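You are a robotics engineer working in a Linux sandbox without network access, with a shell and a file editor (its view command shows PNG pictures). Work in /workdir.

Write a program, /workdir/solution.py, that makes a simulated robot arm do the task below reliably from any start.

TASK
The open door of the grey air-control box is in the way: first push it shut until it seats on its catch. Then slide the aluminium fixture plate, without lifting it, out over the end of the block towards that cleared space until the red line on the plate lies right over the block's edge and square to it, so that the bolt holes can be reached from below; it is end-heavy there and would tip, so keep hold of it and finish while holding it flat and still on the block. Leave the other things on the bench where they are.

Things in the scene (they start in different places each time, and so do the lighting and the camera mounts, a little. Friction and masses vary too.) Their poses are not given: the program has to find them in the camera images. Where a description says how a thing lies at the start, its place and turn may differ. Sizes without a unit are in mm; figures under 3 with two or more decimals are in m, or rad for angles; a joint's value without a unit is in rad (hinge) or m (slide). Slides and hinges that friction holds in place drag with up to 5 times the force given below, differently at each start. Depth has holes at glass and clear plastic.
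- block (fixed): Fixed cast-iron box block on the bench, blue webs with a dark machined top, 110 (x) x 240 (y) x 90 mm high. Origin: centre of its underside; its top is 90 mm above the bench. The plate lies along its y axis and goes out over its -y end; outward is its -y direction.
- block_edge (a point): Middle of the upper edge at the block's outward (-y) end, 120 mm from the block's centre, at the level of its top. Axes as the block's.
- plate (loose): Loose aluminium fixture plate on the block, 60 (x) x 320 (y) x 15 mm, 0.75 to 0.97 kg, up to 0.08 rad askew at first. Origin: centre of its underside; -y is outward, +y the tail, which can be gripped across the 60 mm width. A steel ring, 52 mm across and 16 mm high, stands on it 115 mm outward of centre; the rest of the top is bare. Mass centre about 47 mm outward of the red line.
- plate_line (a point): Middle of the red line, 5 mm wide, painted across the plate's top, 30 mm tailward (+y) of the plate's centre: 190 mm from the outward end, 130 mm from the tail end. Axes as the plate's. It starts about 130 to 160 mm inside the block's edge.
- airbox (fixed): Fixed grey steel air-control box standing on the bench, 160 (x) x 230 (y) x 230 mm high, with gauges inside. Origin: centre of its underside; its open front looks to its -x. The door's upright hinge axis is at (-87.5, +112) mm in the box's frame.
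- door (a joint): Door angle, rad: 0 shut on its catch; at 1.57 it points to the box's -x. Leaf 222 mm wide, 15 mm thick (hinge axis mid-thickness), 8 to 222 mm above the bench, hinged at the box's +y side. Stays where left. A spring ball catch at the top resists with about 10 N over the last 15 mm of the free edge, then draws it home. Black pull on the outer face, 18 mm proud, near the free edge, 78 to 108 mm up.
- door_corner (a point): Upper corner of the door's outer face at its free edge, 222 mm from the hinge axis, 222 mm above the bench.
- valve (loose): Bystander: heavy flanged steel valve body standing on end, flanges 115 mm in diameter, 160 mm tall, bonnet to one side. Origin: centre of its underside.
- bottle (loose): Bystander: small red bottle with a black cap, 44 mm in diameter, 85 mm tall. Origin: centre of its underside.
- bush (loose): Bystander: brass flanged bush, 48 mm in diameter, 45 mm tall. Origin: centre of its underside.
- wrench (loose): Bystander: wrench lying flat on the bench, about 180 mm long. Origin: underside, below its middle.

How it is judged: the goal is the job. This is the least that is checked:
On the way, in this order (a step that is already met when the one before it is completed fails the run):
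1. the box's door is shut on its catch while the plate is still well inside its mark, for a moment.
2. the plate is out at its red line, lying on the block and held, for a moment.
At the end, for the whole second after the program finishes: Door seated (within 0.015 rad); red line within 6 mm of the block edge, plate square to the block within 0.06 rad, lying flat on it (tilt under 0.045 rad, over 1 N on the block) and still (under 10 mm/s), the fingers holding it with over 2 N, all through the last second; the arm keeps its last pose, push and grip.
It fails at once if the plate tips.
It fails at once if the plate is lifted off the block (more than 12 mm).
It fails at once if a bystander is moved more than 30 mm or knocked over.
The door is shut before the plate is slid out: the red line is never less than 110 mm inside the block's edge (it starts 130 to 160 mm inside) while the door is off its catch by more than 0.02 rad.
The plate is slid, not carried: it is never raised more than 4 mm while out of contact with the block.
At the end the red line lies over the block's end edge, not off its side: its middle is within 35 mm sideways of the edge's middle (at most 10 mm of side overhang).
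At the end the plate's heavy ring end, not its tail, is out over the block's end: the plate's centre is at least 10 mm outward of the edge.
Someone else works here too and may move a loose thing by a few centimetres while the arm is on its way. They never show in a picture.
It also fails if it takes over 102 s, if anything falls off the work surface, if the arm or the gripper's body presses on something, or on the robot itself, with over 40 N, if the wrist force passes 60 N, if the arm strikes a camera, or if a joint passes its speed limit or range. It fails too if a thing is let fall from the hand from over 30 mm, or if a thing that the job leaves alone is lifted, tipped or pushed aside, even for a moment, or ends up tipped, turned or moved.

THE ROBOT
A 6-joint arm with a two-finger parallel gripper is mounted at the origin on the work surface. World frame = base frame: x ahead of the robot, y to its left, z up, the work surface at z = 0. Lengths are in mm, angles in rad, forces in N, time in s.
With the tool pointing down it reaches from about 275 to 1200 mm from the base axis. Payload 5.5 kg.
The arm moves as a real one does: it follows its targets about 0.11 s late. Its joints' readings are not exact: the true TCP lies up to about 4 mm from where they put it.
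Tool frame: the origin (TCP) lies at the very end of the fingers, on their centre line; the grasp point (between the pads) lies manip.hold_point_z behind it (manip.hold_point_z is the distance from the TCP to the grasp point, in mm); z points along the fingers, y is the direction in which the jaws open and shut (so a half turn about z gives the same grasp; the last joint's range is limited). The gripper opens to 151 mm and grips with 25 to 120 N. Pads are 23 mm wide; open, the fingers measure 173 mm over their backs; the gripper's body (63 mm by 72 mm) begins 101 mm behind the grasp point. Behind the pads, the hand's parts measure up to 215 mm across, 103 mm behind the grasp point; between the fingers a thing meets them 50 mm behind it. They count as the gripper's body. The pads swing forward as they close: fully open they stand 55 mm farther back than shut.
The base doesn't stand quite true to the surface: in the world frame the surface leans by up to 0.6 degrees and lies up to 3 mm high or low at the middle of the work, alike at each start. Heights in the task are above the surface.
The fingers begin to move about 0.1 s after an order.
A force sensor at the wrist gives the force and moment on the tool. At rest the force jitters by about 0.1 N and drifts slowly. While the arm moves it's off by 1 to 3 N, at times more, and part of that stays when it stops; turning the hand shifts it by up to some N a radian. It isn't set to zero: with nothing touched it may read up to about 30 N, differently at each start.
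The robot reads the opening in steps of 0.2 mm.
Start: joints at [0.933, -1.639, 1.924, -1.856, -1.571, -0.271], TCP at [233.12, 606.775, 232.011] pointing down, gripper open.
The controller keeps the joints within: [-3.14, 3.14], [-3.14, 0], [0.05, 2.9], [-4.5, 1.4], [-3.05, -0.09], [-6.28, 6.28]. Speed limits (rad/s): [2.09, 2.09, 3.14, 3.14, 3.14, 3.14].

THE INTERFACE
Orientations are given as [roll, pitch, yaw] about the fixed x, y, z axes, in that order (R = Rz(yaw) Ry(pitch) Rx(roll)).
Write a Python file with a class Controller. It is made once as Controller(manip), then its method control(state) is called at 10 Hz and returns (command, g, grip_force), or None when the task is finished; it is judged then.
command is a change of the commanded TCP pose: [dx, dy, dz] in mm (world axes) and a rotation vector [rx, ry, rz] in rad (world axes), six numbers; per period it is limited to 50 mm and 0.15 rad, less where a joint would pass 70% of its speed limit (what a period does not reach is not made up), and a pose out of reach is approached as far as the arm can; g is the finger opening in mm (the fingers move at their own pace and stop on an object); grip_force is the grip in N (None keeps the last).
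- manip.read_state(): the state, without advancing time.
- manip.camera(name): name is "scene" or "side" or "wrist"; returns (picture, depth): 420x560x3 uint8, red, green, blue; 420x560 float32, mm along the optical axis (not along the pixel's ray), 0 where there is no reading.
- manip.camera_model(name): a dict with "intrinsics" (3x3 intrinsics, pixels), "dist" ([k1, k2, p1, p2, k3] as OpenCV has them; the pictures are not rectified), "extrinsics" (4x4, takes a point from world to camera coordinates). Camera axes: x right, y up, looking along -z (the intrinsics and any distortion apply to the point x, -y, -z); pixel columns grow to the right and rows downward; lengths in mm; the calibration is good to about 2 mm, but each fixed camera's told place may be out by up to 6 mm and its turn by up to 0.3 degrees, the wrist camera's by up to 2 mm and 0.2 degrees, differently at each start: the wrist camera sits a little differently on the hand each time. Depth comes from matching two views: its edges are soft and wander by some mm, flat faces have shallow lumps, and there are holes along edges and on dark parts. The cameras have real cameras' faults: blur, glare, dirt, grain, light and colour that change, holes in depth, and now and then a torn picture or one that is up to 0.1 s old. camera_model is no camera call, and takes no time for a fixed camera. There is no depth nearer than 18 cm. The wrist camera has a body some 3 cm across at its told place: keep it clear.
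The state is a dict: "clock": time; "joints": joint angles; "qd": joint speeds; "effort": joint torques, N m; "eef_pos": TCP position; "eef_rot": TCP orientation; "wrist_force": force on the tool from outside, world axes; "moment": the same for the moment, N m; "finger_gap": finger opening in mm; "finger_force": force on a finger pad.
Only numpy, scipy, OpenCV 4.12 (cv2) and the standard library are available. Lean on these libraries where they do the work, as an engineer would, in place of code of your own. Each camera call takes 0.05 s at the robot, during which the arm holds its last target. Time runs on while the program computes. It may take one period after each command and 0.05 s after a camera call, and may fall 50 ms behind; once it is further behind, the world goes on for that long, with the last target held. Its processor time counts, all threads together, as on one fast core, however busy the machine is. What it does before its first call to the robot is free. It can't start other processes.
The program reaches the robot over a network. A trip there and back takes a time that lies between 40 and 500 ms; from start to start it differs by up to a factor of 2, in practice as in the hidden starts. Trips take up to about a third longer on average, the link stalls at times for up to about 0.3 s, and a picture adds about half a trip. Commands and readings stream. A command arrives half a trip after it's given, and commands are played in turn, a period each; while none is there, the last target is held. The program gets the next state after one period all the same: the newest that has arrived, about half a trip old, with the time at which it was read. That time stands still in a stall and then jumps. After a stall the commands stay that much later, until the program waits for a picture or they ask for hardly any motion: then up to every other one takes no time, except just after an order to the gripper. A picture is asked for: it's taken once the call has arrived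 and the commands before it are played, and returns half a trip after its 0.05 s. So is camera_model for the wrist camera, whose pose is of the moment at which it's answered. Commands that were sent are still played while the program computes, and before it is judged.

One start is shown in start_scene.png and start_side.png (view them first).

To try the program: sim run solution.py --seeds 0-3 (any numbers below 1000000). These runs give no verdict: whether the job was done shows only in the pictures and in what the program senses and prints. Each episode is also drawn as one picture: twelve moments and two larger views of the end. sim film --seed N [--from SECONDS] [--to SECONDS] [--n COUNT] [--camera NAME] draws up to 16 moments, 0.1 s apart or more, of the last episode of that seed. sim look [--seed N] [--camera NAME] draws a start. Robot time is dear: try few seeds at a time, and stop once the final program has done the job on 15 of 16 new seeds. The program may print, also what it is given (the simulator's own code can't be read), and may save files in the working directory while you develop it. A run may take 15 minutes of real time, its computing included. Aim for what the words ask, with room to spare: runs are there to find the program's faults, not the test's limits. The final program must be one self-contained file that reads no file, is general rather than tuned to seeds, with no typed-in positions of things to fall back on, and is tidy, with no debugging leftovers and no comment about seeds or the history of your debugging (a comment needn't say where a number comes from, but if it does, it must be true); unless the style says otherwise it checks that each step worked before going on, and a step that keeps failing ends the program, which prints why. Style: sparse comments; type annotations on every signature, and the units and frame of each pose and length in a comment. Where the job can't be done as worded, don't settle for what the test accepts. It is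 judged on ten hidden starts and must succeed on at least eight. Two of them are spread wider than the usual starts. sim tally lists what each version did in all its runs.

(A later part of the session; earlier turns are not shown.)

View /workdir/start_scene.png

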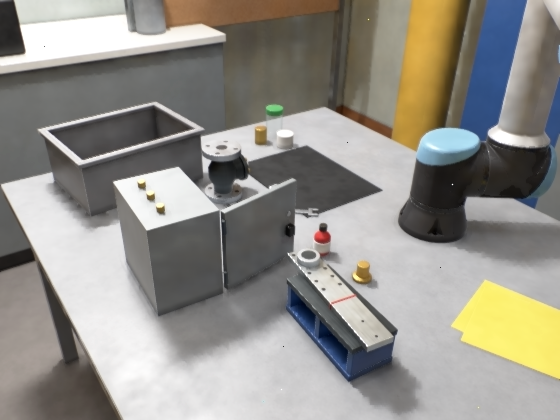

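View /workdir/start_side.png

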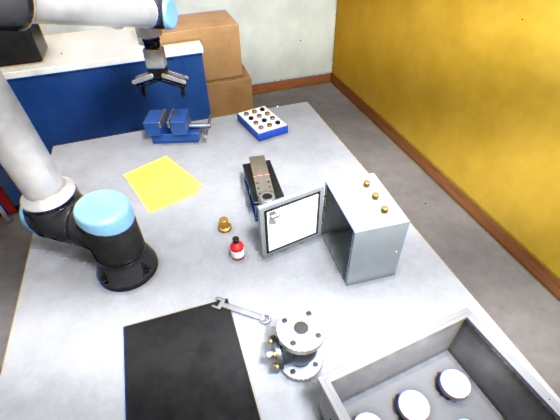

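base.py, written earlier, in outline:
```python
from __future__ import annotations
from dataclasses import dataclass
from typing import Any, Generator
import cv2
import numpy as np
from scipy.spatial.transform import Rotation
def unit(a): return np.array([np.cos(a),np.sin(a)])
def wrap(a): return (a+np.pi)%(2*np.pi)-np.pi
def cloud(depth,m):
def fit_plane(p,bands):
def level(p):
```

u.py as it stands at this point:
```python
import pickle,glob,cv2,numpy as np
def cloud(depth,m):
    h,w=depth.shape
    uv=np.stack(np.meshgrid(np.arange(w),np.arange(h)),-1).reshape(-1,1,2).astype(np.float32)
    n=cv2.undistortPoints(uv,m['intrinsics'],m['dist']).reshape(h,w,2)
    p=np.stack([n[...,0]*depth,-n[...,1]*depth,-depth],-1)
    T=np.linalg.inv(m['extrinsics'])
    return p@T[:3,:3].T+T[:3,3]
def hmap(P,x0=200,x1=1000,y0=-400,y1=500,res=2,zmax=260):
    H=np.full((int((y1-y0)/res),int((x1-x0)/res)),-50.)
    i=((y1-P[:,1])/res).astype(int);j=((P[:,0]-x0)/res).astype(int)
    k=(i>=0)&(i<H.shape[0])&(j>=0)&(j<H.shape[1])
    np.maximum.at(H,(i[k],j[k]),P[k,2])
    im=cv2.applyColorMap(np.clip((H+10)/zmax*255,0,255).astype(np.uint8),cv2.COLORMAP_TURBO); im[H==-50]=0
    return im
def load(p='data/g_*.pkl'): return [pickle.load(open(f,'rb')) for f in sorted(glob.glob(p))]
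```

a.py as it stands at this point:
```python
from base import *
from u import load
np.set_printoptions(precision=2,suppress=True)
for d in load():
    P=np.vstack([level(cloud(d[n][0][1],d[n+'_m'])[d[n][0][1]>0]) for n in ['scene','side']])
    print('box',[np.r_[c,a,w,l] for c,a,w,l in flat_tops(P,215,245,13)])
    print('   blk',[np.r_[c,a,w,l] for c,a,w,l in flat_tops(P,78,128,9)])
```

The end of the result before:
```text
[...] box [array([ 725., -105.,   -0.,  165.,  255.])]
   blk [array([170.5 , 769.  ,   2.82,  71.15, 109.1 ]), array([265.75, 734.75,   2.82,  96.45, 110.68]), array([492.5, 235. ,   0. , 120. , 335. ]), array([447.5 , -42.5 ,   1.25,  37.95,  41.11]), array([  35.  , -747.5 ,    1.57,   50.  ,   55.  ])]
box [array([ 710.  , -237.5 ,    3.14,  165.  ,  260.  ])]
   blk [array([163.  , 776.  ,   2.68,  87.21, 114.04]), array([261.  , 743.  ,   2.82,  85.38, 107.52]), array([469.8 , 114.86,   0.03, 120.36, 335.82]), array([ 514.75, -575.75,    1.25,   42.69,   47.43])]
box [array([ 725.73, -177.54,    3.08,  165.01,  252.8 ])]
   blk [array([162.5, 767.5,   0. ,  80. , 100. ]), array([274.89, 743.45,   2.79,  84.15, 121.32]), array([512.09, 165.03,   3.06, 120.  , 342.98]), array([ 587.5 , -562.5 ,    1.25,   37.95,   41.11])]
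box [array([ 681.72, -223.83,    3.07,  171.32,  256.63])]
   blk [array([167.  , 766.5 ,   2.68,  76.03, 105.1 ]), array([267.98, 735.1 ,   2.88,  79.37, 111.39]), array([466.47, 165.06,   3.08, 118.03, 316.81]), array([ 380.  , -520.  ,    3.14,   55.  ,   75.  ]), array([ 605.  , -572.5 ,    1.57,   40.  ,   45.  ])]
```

```bash
cd /workdir; cat base.py > grab2.py; cat >> grab2.py <<'E'
import pickle,time
class Controller:
    def __init__(s, manip):
        s.m=manip; s.gen=s.run(); s.g=151
    def control(s, st):
        s.st=st
        return next(s.gen,None)
    def step(s,p):
        d=p-s.cmd; s.cmd=p.copy()
        yield np.r_[d[:3],0,0,d[3]],s.g,None
    def move(s,p,v=300,w=1.0):
        p=np.array(p,float);a=s.cmd.copy();d=p-a
        n=int(np.ceil(max(np.linalg.norm(d[:3])/v,abs(d[3])/w,.3)*15.7))
        for i in range(1,n+1): yield from s.step(a+d*(1-np.cos(np.pi*i/n))/2)
        for i in range(4): yield from s.step(s.cmd)
    def look(s,k):
        im=s.m.camera('wrist');m=s.m.camera_model('wrist');st=s.m.read_state()
        s.d[k]=(im,m,st)
        T=np.eye(4);T[:3,:3]=Rotation.from_euler('xyz',st['eef_rot']).as_matrix();T[:3,3]=st['eef_pos']
        print(k,st['clock'],s.cmd.round(2),st['eef_pos'].round(2),(np.linalg.inv(T)@np.linalg.inv(m['extrinsics']))[:3,3].round(2),st['wrist_force'].round(1),st['finger_gap'])
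    def run(s):
        s.cmd=np.r_[s.st['eef_pos'],s.st['eef_rot'][2]];s.d={}
        P=[]
        for n in ['scene','side']:
            _,dep=s.m.camera(n);P.append(level(cloud(dep,s.m.camera_model(n))[dep>0]))
        P=np.vstack(P)
        box=min(flat_tops(P,215,245,13),key=lambda r:abs(r[2]-165)+abs(r[3]-250))
        blk=min(flat_tops(P,78,128,9),key=lambda r:abs(r[2]-120)+abs(r[3]-330))
        a=wrap(2*box[1])/2;b=wrap(2*blk[1])/2
        s.d['coarse']=(box[0],a,blk[0],b)
        yield from s.move(np.r_[s.cmd[:2],330,s.cmd[3]])
        yield from s.move(np.r_[box[0]-unit(a)*40+unit(a+np.pi/2)*24,400,a]); s.look('box')
        yield from s.move(np.r_[blk[0]-unit(b)*10+unit(b+np.pi/2)*24,260,b]); s.look('blk')
        out=unit(b-np.pi/2)
        yield from s.move(np.r_[blk[0]-out*120,200,b-np.pi/2]); s.look('hover')
        yield from s.move(np.r_[blk[0]-out*120,100,b-np.pi/2]); s.look('low')
        yield from s.move(np.r_[blk[0]-out*120,150,b-np.pi/2])
        for g in (100,60,0):
            s.g=g
            for i in range(15): yield from s.step(s.cmd)
            s.look(f'g{g}')
        pickle.dump(s.d,open(f'/workdir/data/w_{time.time():.3f}.pkl','wb'))
E
sim run grab2.py --seeds 0,7,8,11; cat > a.py <<'E'
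from base import *
from u import load
D=load('data/w_*')
for j,d in enumerate(D):
    ims=[]
    for k in ['box','blk','hover','low']:
        (im,dep),m,st=d[k];z=cloud(dep,m)[...,2]
        c=cv2.applyColorMap(np.clip((z+10)/(260 if k=='box' else 150)*255,0,255).astype(np.uint8),cv2.COLORMAP_TURBO);c[dep==0]=0
        ims.append(np.vstack([im[...,::-1],c]))
    D[j]=np.hstack(ims)
cv2.imwrite('a.png',np.vstack(D[:2]));cv2.imwrite('b.png',np.vstack(D[2:]))
E
python3 a.py
```

View /workdir/a.png

View /workdir/b.png

```text
seed 0: ran (23.15 s)
  peaks (forces smoothed over 0.04 s; joint_speed as a share of its limit): {'wrist_N': 1.96, 'joint_speed': 0.34}
  printed:
    box 6.9833 [ 6.7265e+02 -1.3387e+02  4.0000e+02 -1.2000e-01] [ 672.65 -133.86  400.04] [  99.15   23.9  -222.63] [ 4.8  1.6 -7.2] 150.809
    blk 10.1583 [ 4.9099e+02  2.2483e+02  2.6000e+02 -8.0000e-02] [491.   224.85 260.06] [  99.14   23.91 -222.61] [ 4.9  1.3 -7.2] 150.809
    hover 13.525 [508.93 319.67 200.    -1.65] [508.93 319.69 200.01] [  99.13   23.91 -222.65] [ 2.2 -2.5 -7. ] 150.809
    low 14.9833 [508.93 319.67 100.    -1.65] [508.93 319.68 100.01] [  99.13   23.92 -222.66] [ 1.9 -2.1 -7.3] 150.809
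    g100 17.85 [508.93 319.67 150.    -1.65] [508.91 319.7  150.03] [  99.14   23.9  -222.64] [ 1.8 -1.7 -7.8] 99.902
    g60 19.8083 [508.93 319.67 150.    -1.65] [508.92 319.69 150.01] [  99.13   23.91 -222.66] [ 2.1 -1.8 -7.5] 59.989
    g0 21.7667 [508.93 319.67 150.    -1.65] [508.94 319.68 150.01] [  99.12   23.93 -222.66] [ 2.1 -1.6 -7.4] 0.0
seed 7: ran (21.76 s, 0.05 s of it while the program computed)
  peaks (forces smoothed over 0.04 s; joint_speed as a share of its limit): {'wrist_N': 1.94, 'joint_speed': 0.34}
  printed:
    box 6.3333 [ 6.8175e+02 -5.4900e+01  4.0000e+02 -7.0000e-02] [681.75 -54.91 399.97] [  99.12   23.91 -222.68] [ 0.9 -5.2  0.4] 150.809
    blk 9.45 [ 4.8813e+02  3.1446e+02  2.6000e+02 -6.0000e-02] [488.1  314.44 260.02] [  99.16   23.91 -222.63] [ 0.9 -5.2  0.3] 150.809
    hover 12.6917 [503.92 409.68 200.    -1.63] [503.88 409.67 199.99] [  99.14   23.91 -222.65] [-0.9 -5.4  0.6] 150.809
    low 14.0083 [503.92 409.68 100.    -1.63] [503.9  409.63  99.98] [  99.12   23.92 -222.66] [-0.6 -5.5  0.5] 150.809
    g100 16.7667 [503.92 409.68 150.    -1.63] [503.93 409.66 150.01] [  99.14   23.93 -222.64] [-0.6 -5.7  0.1] 99.902
    g60 18.5833 [503.92 409.68 150.    -1.63] [503.91 409.65 149.99] [  99.12   23.93 -222.66] [-0.6 -5.6  0.5] 59.989
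    g0 20.4083 [503.92 409.68 150.    -1.63] [503.91 409.68 150.02] [  99.14   23.91 -222.63] [-0.6 -5.8  0.1] -0.0
seed 8: ran (22.67 s)
  peaks (forces smoothed over 0.04 s; joint_speed as a share of its limit): {'wrist_N': 1.96, 'joint_speed': 0.34}
  printed:
    box 6.7333 [685. -81. 400.   0.] [685.   -81.02 399.95] [  99.15   23.91 -222.66] [-1.2  2.8  3.5] 150.809
    blk 9.775 [482.5 259.  260.    0. ] [482.51 258.98 259.98] [  99.15   23.92 -222.63] [-1.2  2.9  3.7] 150.809
    hover 13.125 [492.5  355.   200.    -1.57] [492.5  354.96 199.97] [  99.14   23.92 -222.64] [2.1 4.4 3.7] 150.809
    low 14.575 [492.5  355.   100.    -1.57] [492.49 354.99  99.98] [  99.15   23.9  -222.63] [1.9 4.9 3.8] 150.809
    g100 17.4167 [492.5  355.   150.    -1.57] [492.53 354.97 149.94] [  99.14   23.95 -222.67] [2.  4.7 3.6] 99.902
    g60 19.3583 [492.5  355.   150.    -1.57] [492.5  355.   149.96] [  99.16   23.93 -222.65] [1.9 4.7 3.2] 59.989
    g0 21.3 [492.5  355.   150.    -1.57] [492.51 354.96 149.94] [  99.13   23.92 -222.66] [1.8 4.8 3.4] 0.0
seed 11: ran (23.45 s)
  peaks (forces smoothed over 0.04 s; joint_speed as a share of its limit): {'wrist_N': 1.94, 'joint_speed': 0.35}
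  printed:
    box 7.1667 [ 6.4248e+02 -1.9612e+02  4.0000e+02 -8.0000e-02] [ 642.48 -196.18  399.99] [  99.15   23.92 -222.62] [-4.3  3.2 -2.8] 150.809
    blk 10.4417 [ 4.5730e+02  1.8701e+02  2.6000e+02 -6.0000e-02] [457.29 186.95 259.95] [  99.14   23.92 -222.66] [-4.2  2.8 -2.2] 150.809
    hover 13.8083 [473.09 282.23 200.    -1.63] [473.08 282.18 199.97] [  99.14   23.91 -222.65] [-3.6  3.7 -2.7] 150.809
    low 15.2833 [473.09 282.23 100.    -1.63] [473.08 282.17  99.97] [  99.14   23.91 -222.64] [-3.2  4.  -2.3] 150.809
    g100 18.15 [473.09 282.23 150.    -1.63] [473.08 282.19 149.98] [  99.15   23.91 -222.64] [-3.3  3.8 -2.9] 99.902
    g60 20.1083 [473.09 282.23 150.    -1.63] [473.09 282.18 149.98] [  99.14   23.92 -222.64] [-3.3  4.1 -2.8] 59.989
    g0 22.075 [473.09 282.23 150.    -1.63] [473.09 282.19 149.97] [  99.14   23.91 -222.65] [-3.4  3.9 -2.7] -0.0
seed 0 drawn, picture: /workdir/pics/film_16_0.png
seed 7 drawn, picture: /workdir/pics/film_16_7.png
seed 8 drawn, picture: /workdir/pics/film_16_8.png
seed 11 drawn, picture: /workdir/pics/film_16_11.png
4 run
```

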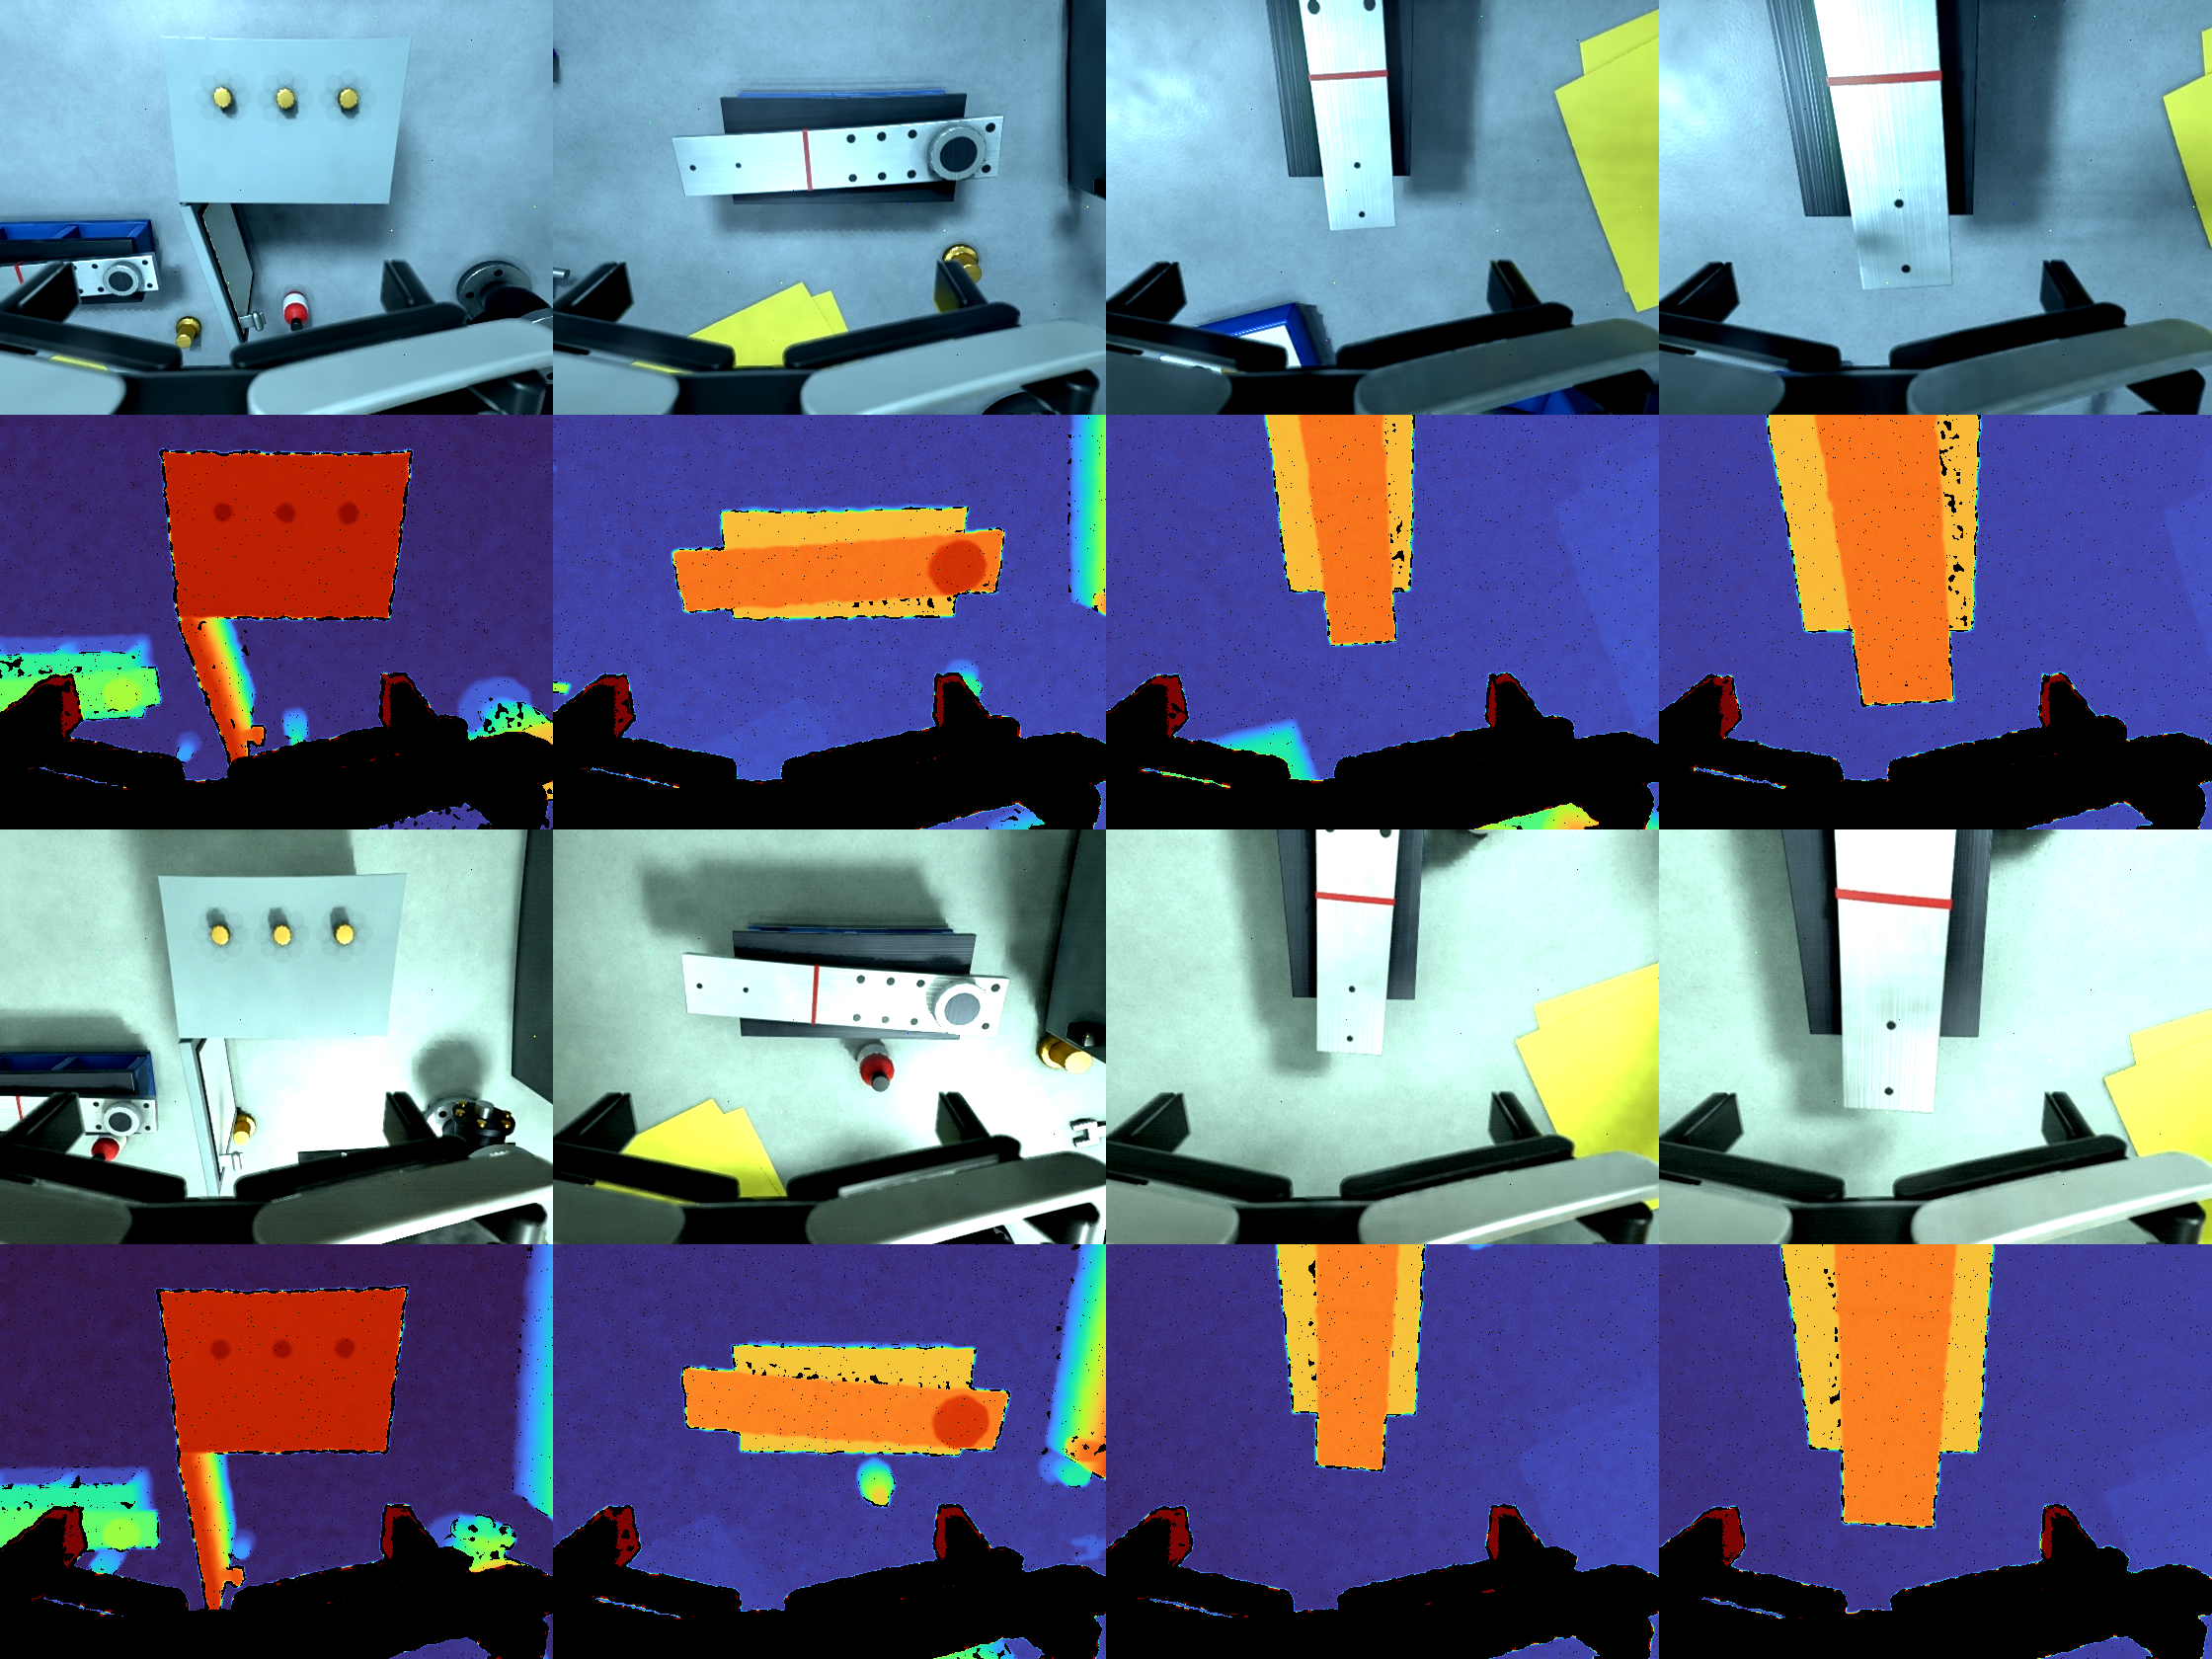

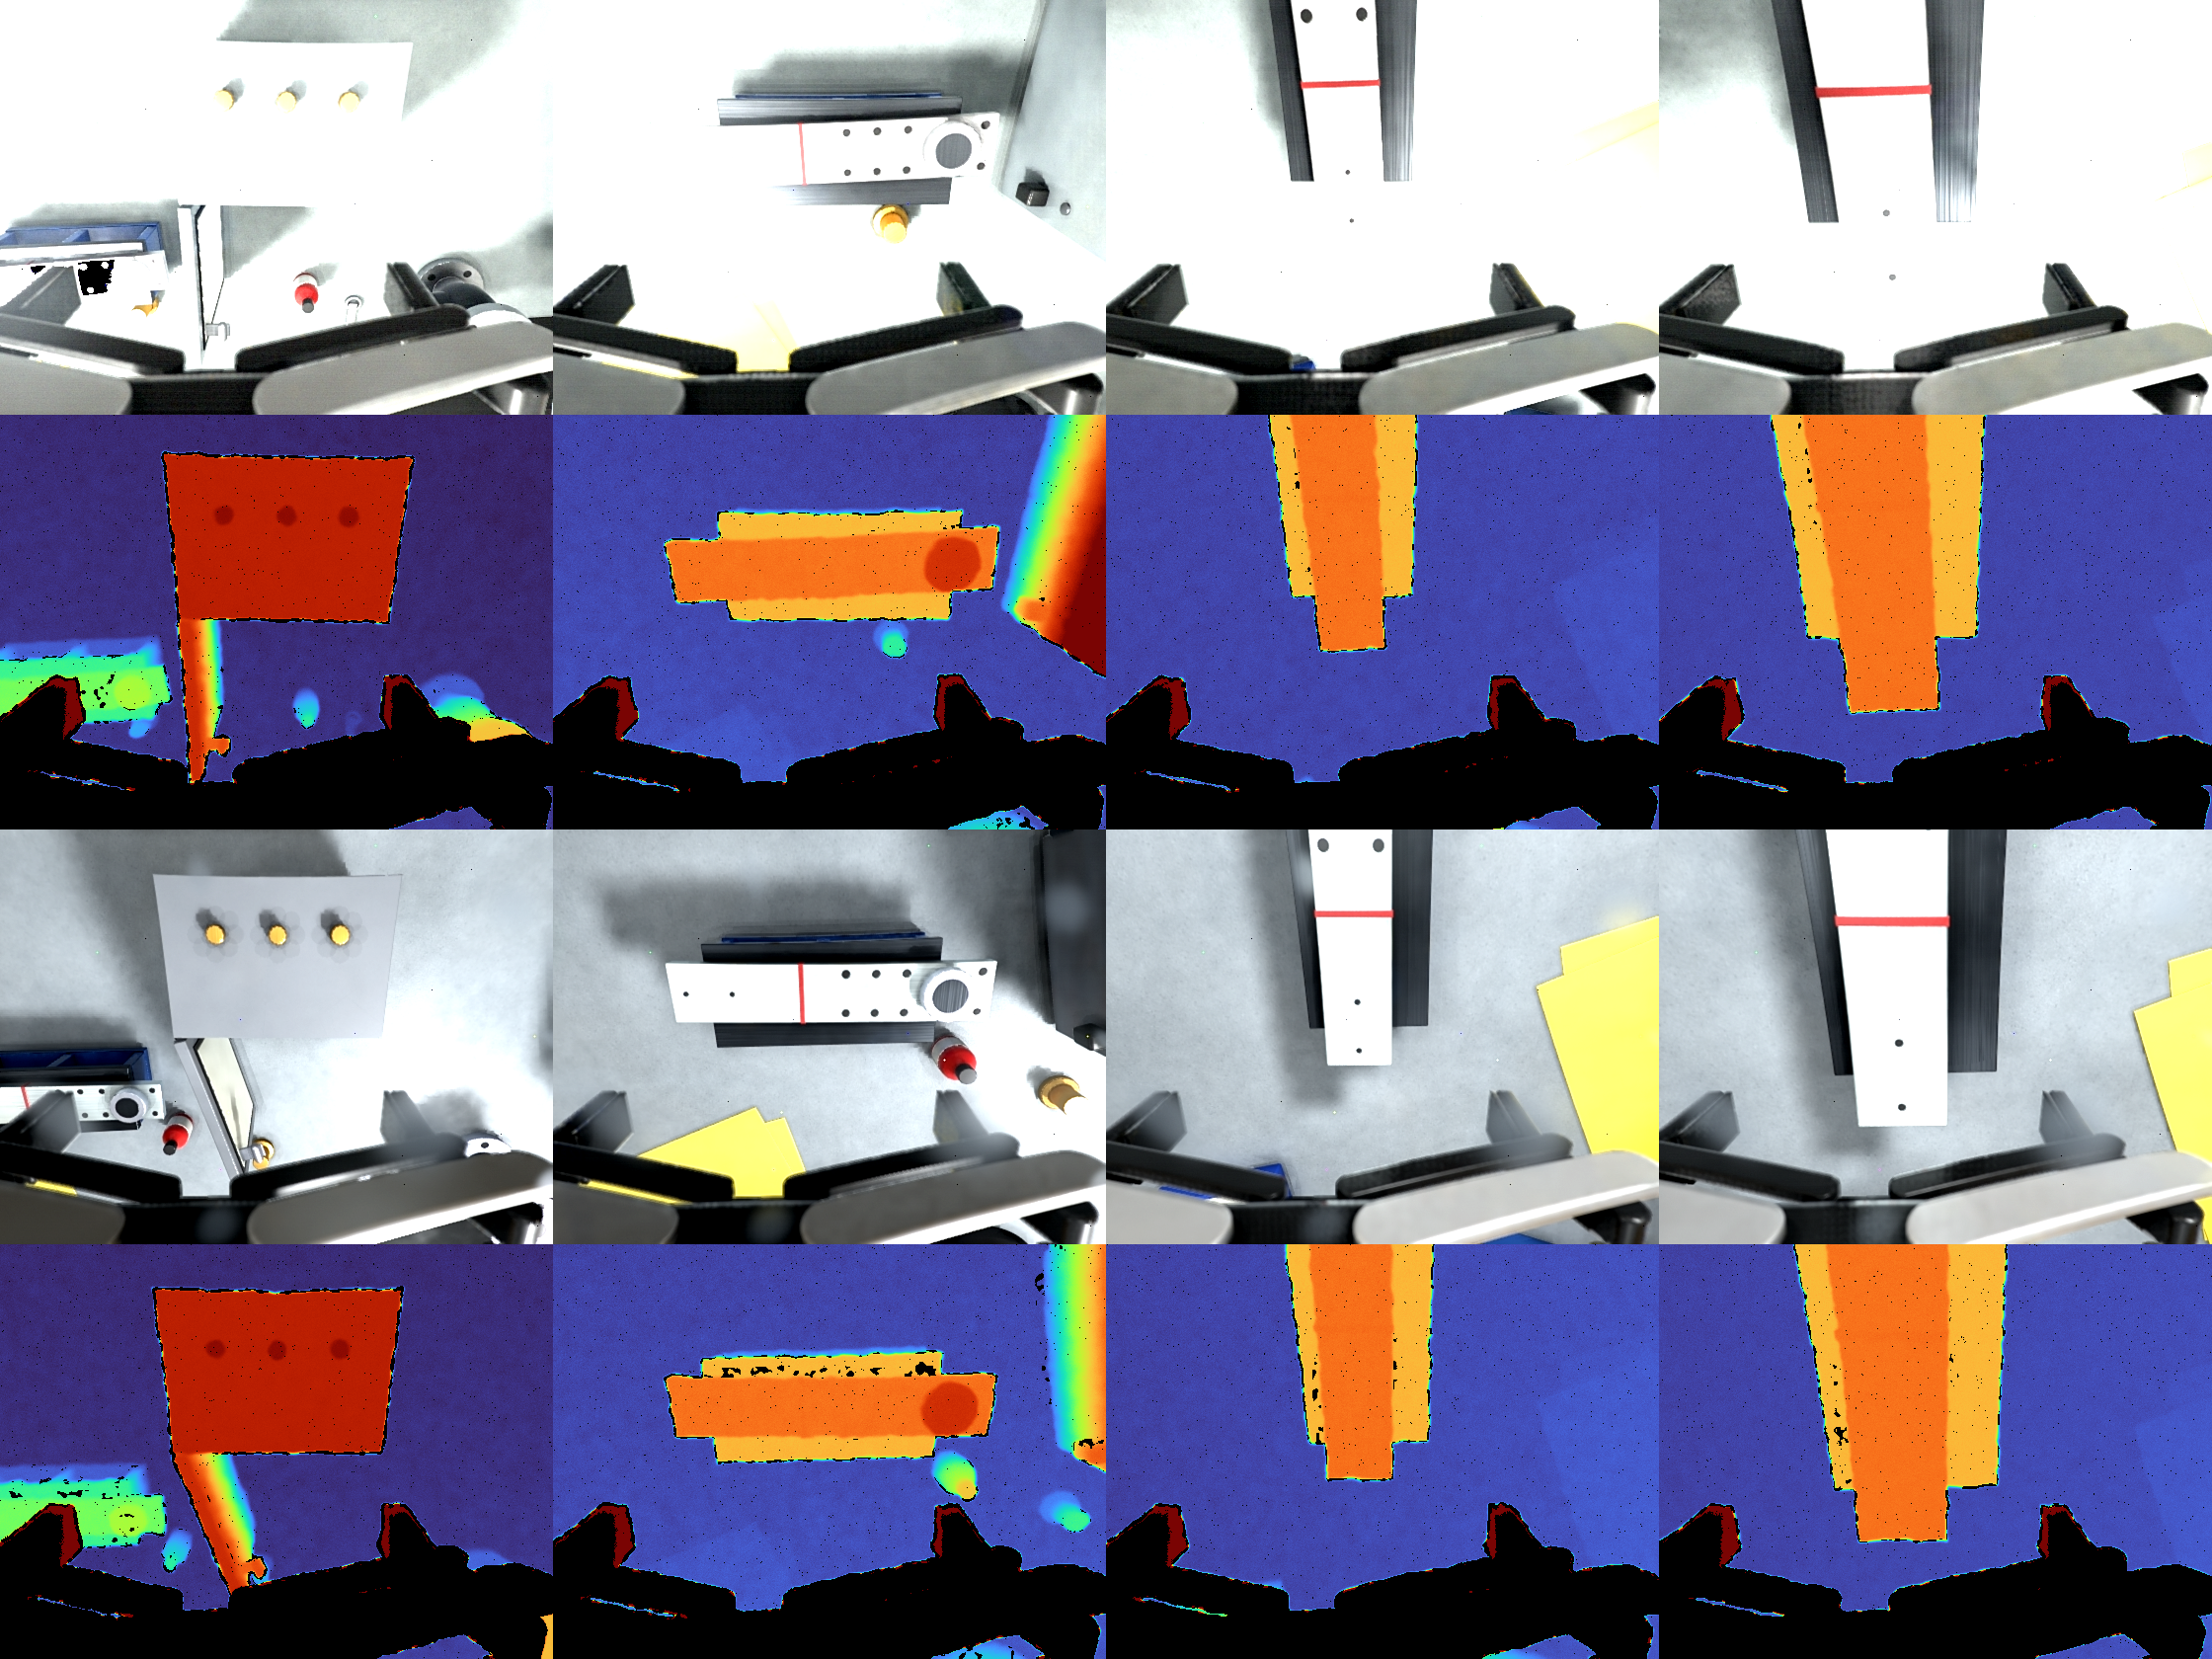

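```bash
cd /workdir; cat > a.py <<'E'
from base import *
from u import load
np.set_printoptions(precision=2,suppress=True,linewidth=170)
D=load('data/w_*')
ims=[]
for d in D:
    for k in ['low','g100','g60','g0']:
        (im,dep),m,st=d[k];P=cloud(dep,m)[dep>0]
        R=Rotation.from_euler('xyz',st['eef_rot']).as_matrix();Q=(P-st['eef_pos'])@R
        q=Q[(Q[:,2]<10)&(Q[:,2]>-70)&(np.abs(Q[:,0])<25)&(abs(Q[:,1])<100)]
        if k=='low': q=q[abs(q[:,1])>65]
        c=np.zeros((300,800,3),np.uint8)
        for p in q: cv2.circle(c,(int(300+p[1]*3),int(240+p[2]*3)),0,(255,255,255)); cv2.circle(c,(int(700+p[0]*3),int(240+p[2]*3)),0,(255,255,255))
        for z in range(-70,11,10): cv2.line(c,(0,240+z*3),(800,240+z*3),(0,0,255 if z==0 else 90))
        cv2.line(c,(700,0),(700,300),(0,0,200));cv2.line(c,(300,0),(300,300),(0,0,200))
        ims.append(c)
    for k in ['box','blk','hover','low','g60']:
        (im,dep),m,st=d[k];P=cloud(dep,m)[dep>0]
        print(k,end=' ')
        for h in [0,90,105,230]:
            p=P[abs(P[:,2]-h)<7]
            if len(p)>3000:
                c=fit_plane(p,(5,2,1.5));mu=p.mean(0);print(h,c[:2]*1000,round(mu[:2]@c[:2]+c[2],2),end=' | ')
        print()
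cv2.imwrite('a.png',np.hstack([np.vstack(ims[:4]),np.vstack(ims[8:12])]))
cv2.imwrite('b.png',np.hstack([D[0][k][0][0][...,::-1] for k in ['g100','g60','g0']]))
E
python3 a.py
```

View /workdir/a.png

View /workdir/b.png

```text
box 0 [-7.89  0.68] -1.39 | 90 [-11.93   1.5 ] 89.72 | 105 [-2.98  1.15] 104.58 | 230 [-6.54  0.74] 227.94 | 
blk 0 [-7.13 -0.26] 0.35 | 90 [-7.04  0.65] 89.89 | 105 [-5.02  0.01] 104.92 | 
hover 0 [-5.59  2.17] 0.72 | 90 [-3.55  1.25] 90.19 | 105 [-4.56  1.39] 105.21 | 
low 0 [-4.54  2.15] 0.58 | 90 [-4.92  2.59] 90.17 | 105 [-4.49  2.15] 105.23 | 
g60 0 [-4.88  2.08] 0.74 | 90 [-4.34  2.46] 90.15 | 105 [-4.53  1.77] 105.19 | 
box 0 [-6.23 -0.91] -4.54 | 90 [-16.73  -0.17] 86.12 | 105 [-4.18 -1.58] 101.5 | 230 [-7.26 -0.95] 225.34 | 
blk 0 [-6.81 -2.28] -2.68 | 90 [-6.18 -1.71] 87.4 | 105 [-5.6  -2.97] 102.42 | 
hover 0 [-8.84  2.55] -2.02 | 90 [-8.06  1.33] 87.75 | 105 [-7.22  0.56] 102.81 | 
low 0 [-8.37  2.49] -1.73 | 90 [-7.55  1.42] 88.1 | 105 [-7.09  0.42] 103.16 | 
g60 0 [-8.7   2.27] -1.72 | 90 [-7.33  1.16] 87.94 | 105 [-5.66 -0.23] 103.0 | 
box 0 [-6.63  4.44] -0.83 | 90 [-6.84  2.06] 91.21 | 105 [-11.1    3.88] 105.96 | 230 [-5.94  4.46] 228.41 | 
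blk 0 [-6.01  3.25] 0.93 | 90 [-4.5   2.03] 90.3 | 105 [-7.84  2.67] 105.26 | 
hover 0 [-2.53  1.58] 1.0 | 90 [-1.2   0.33] 90.68 | 105 [0.1  0.08] 105.57 | 
low 0 [-1.72  1.32] 0.78 | 90 [-1.6  1. ] 90.58 | 105 [-1.12  0.27] 105.5 | 
g60 0 [-1.96  0.81] 0.91 | 90 [-0.88  1.91] 90.64 | 105 [-0.19 -0.19] 105.53 | 
box 0 [-6.64 -0.8 ] 0.34 | 105 [-11.1    0.18] 105.54 | 230 [-6.34 -0.71] 229.14 | 
blk 0 [-6.37 -1.74] 1.53 | 90 [-6.81 -1.58] 91.13 | 105 [-9.28 -1.5 ] 105.9 | 
hover 0 [-7.85  1.52] 1.85 | 90 [-6.15  1.25] 91.24 | 105 [-5.34  0.83] 106.04 | 
low 0 [-6.96  1.45] 1.46 | 90 [-6.13  0.75] 90.98 | 105 [-7.24  0.44] 105.77 | 
g60 0 [-7.21  1.11] 1.78 | 90 [-6.76  0.67] 91.12 | 105 [-5.39  0.83] 105.91 |
```

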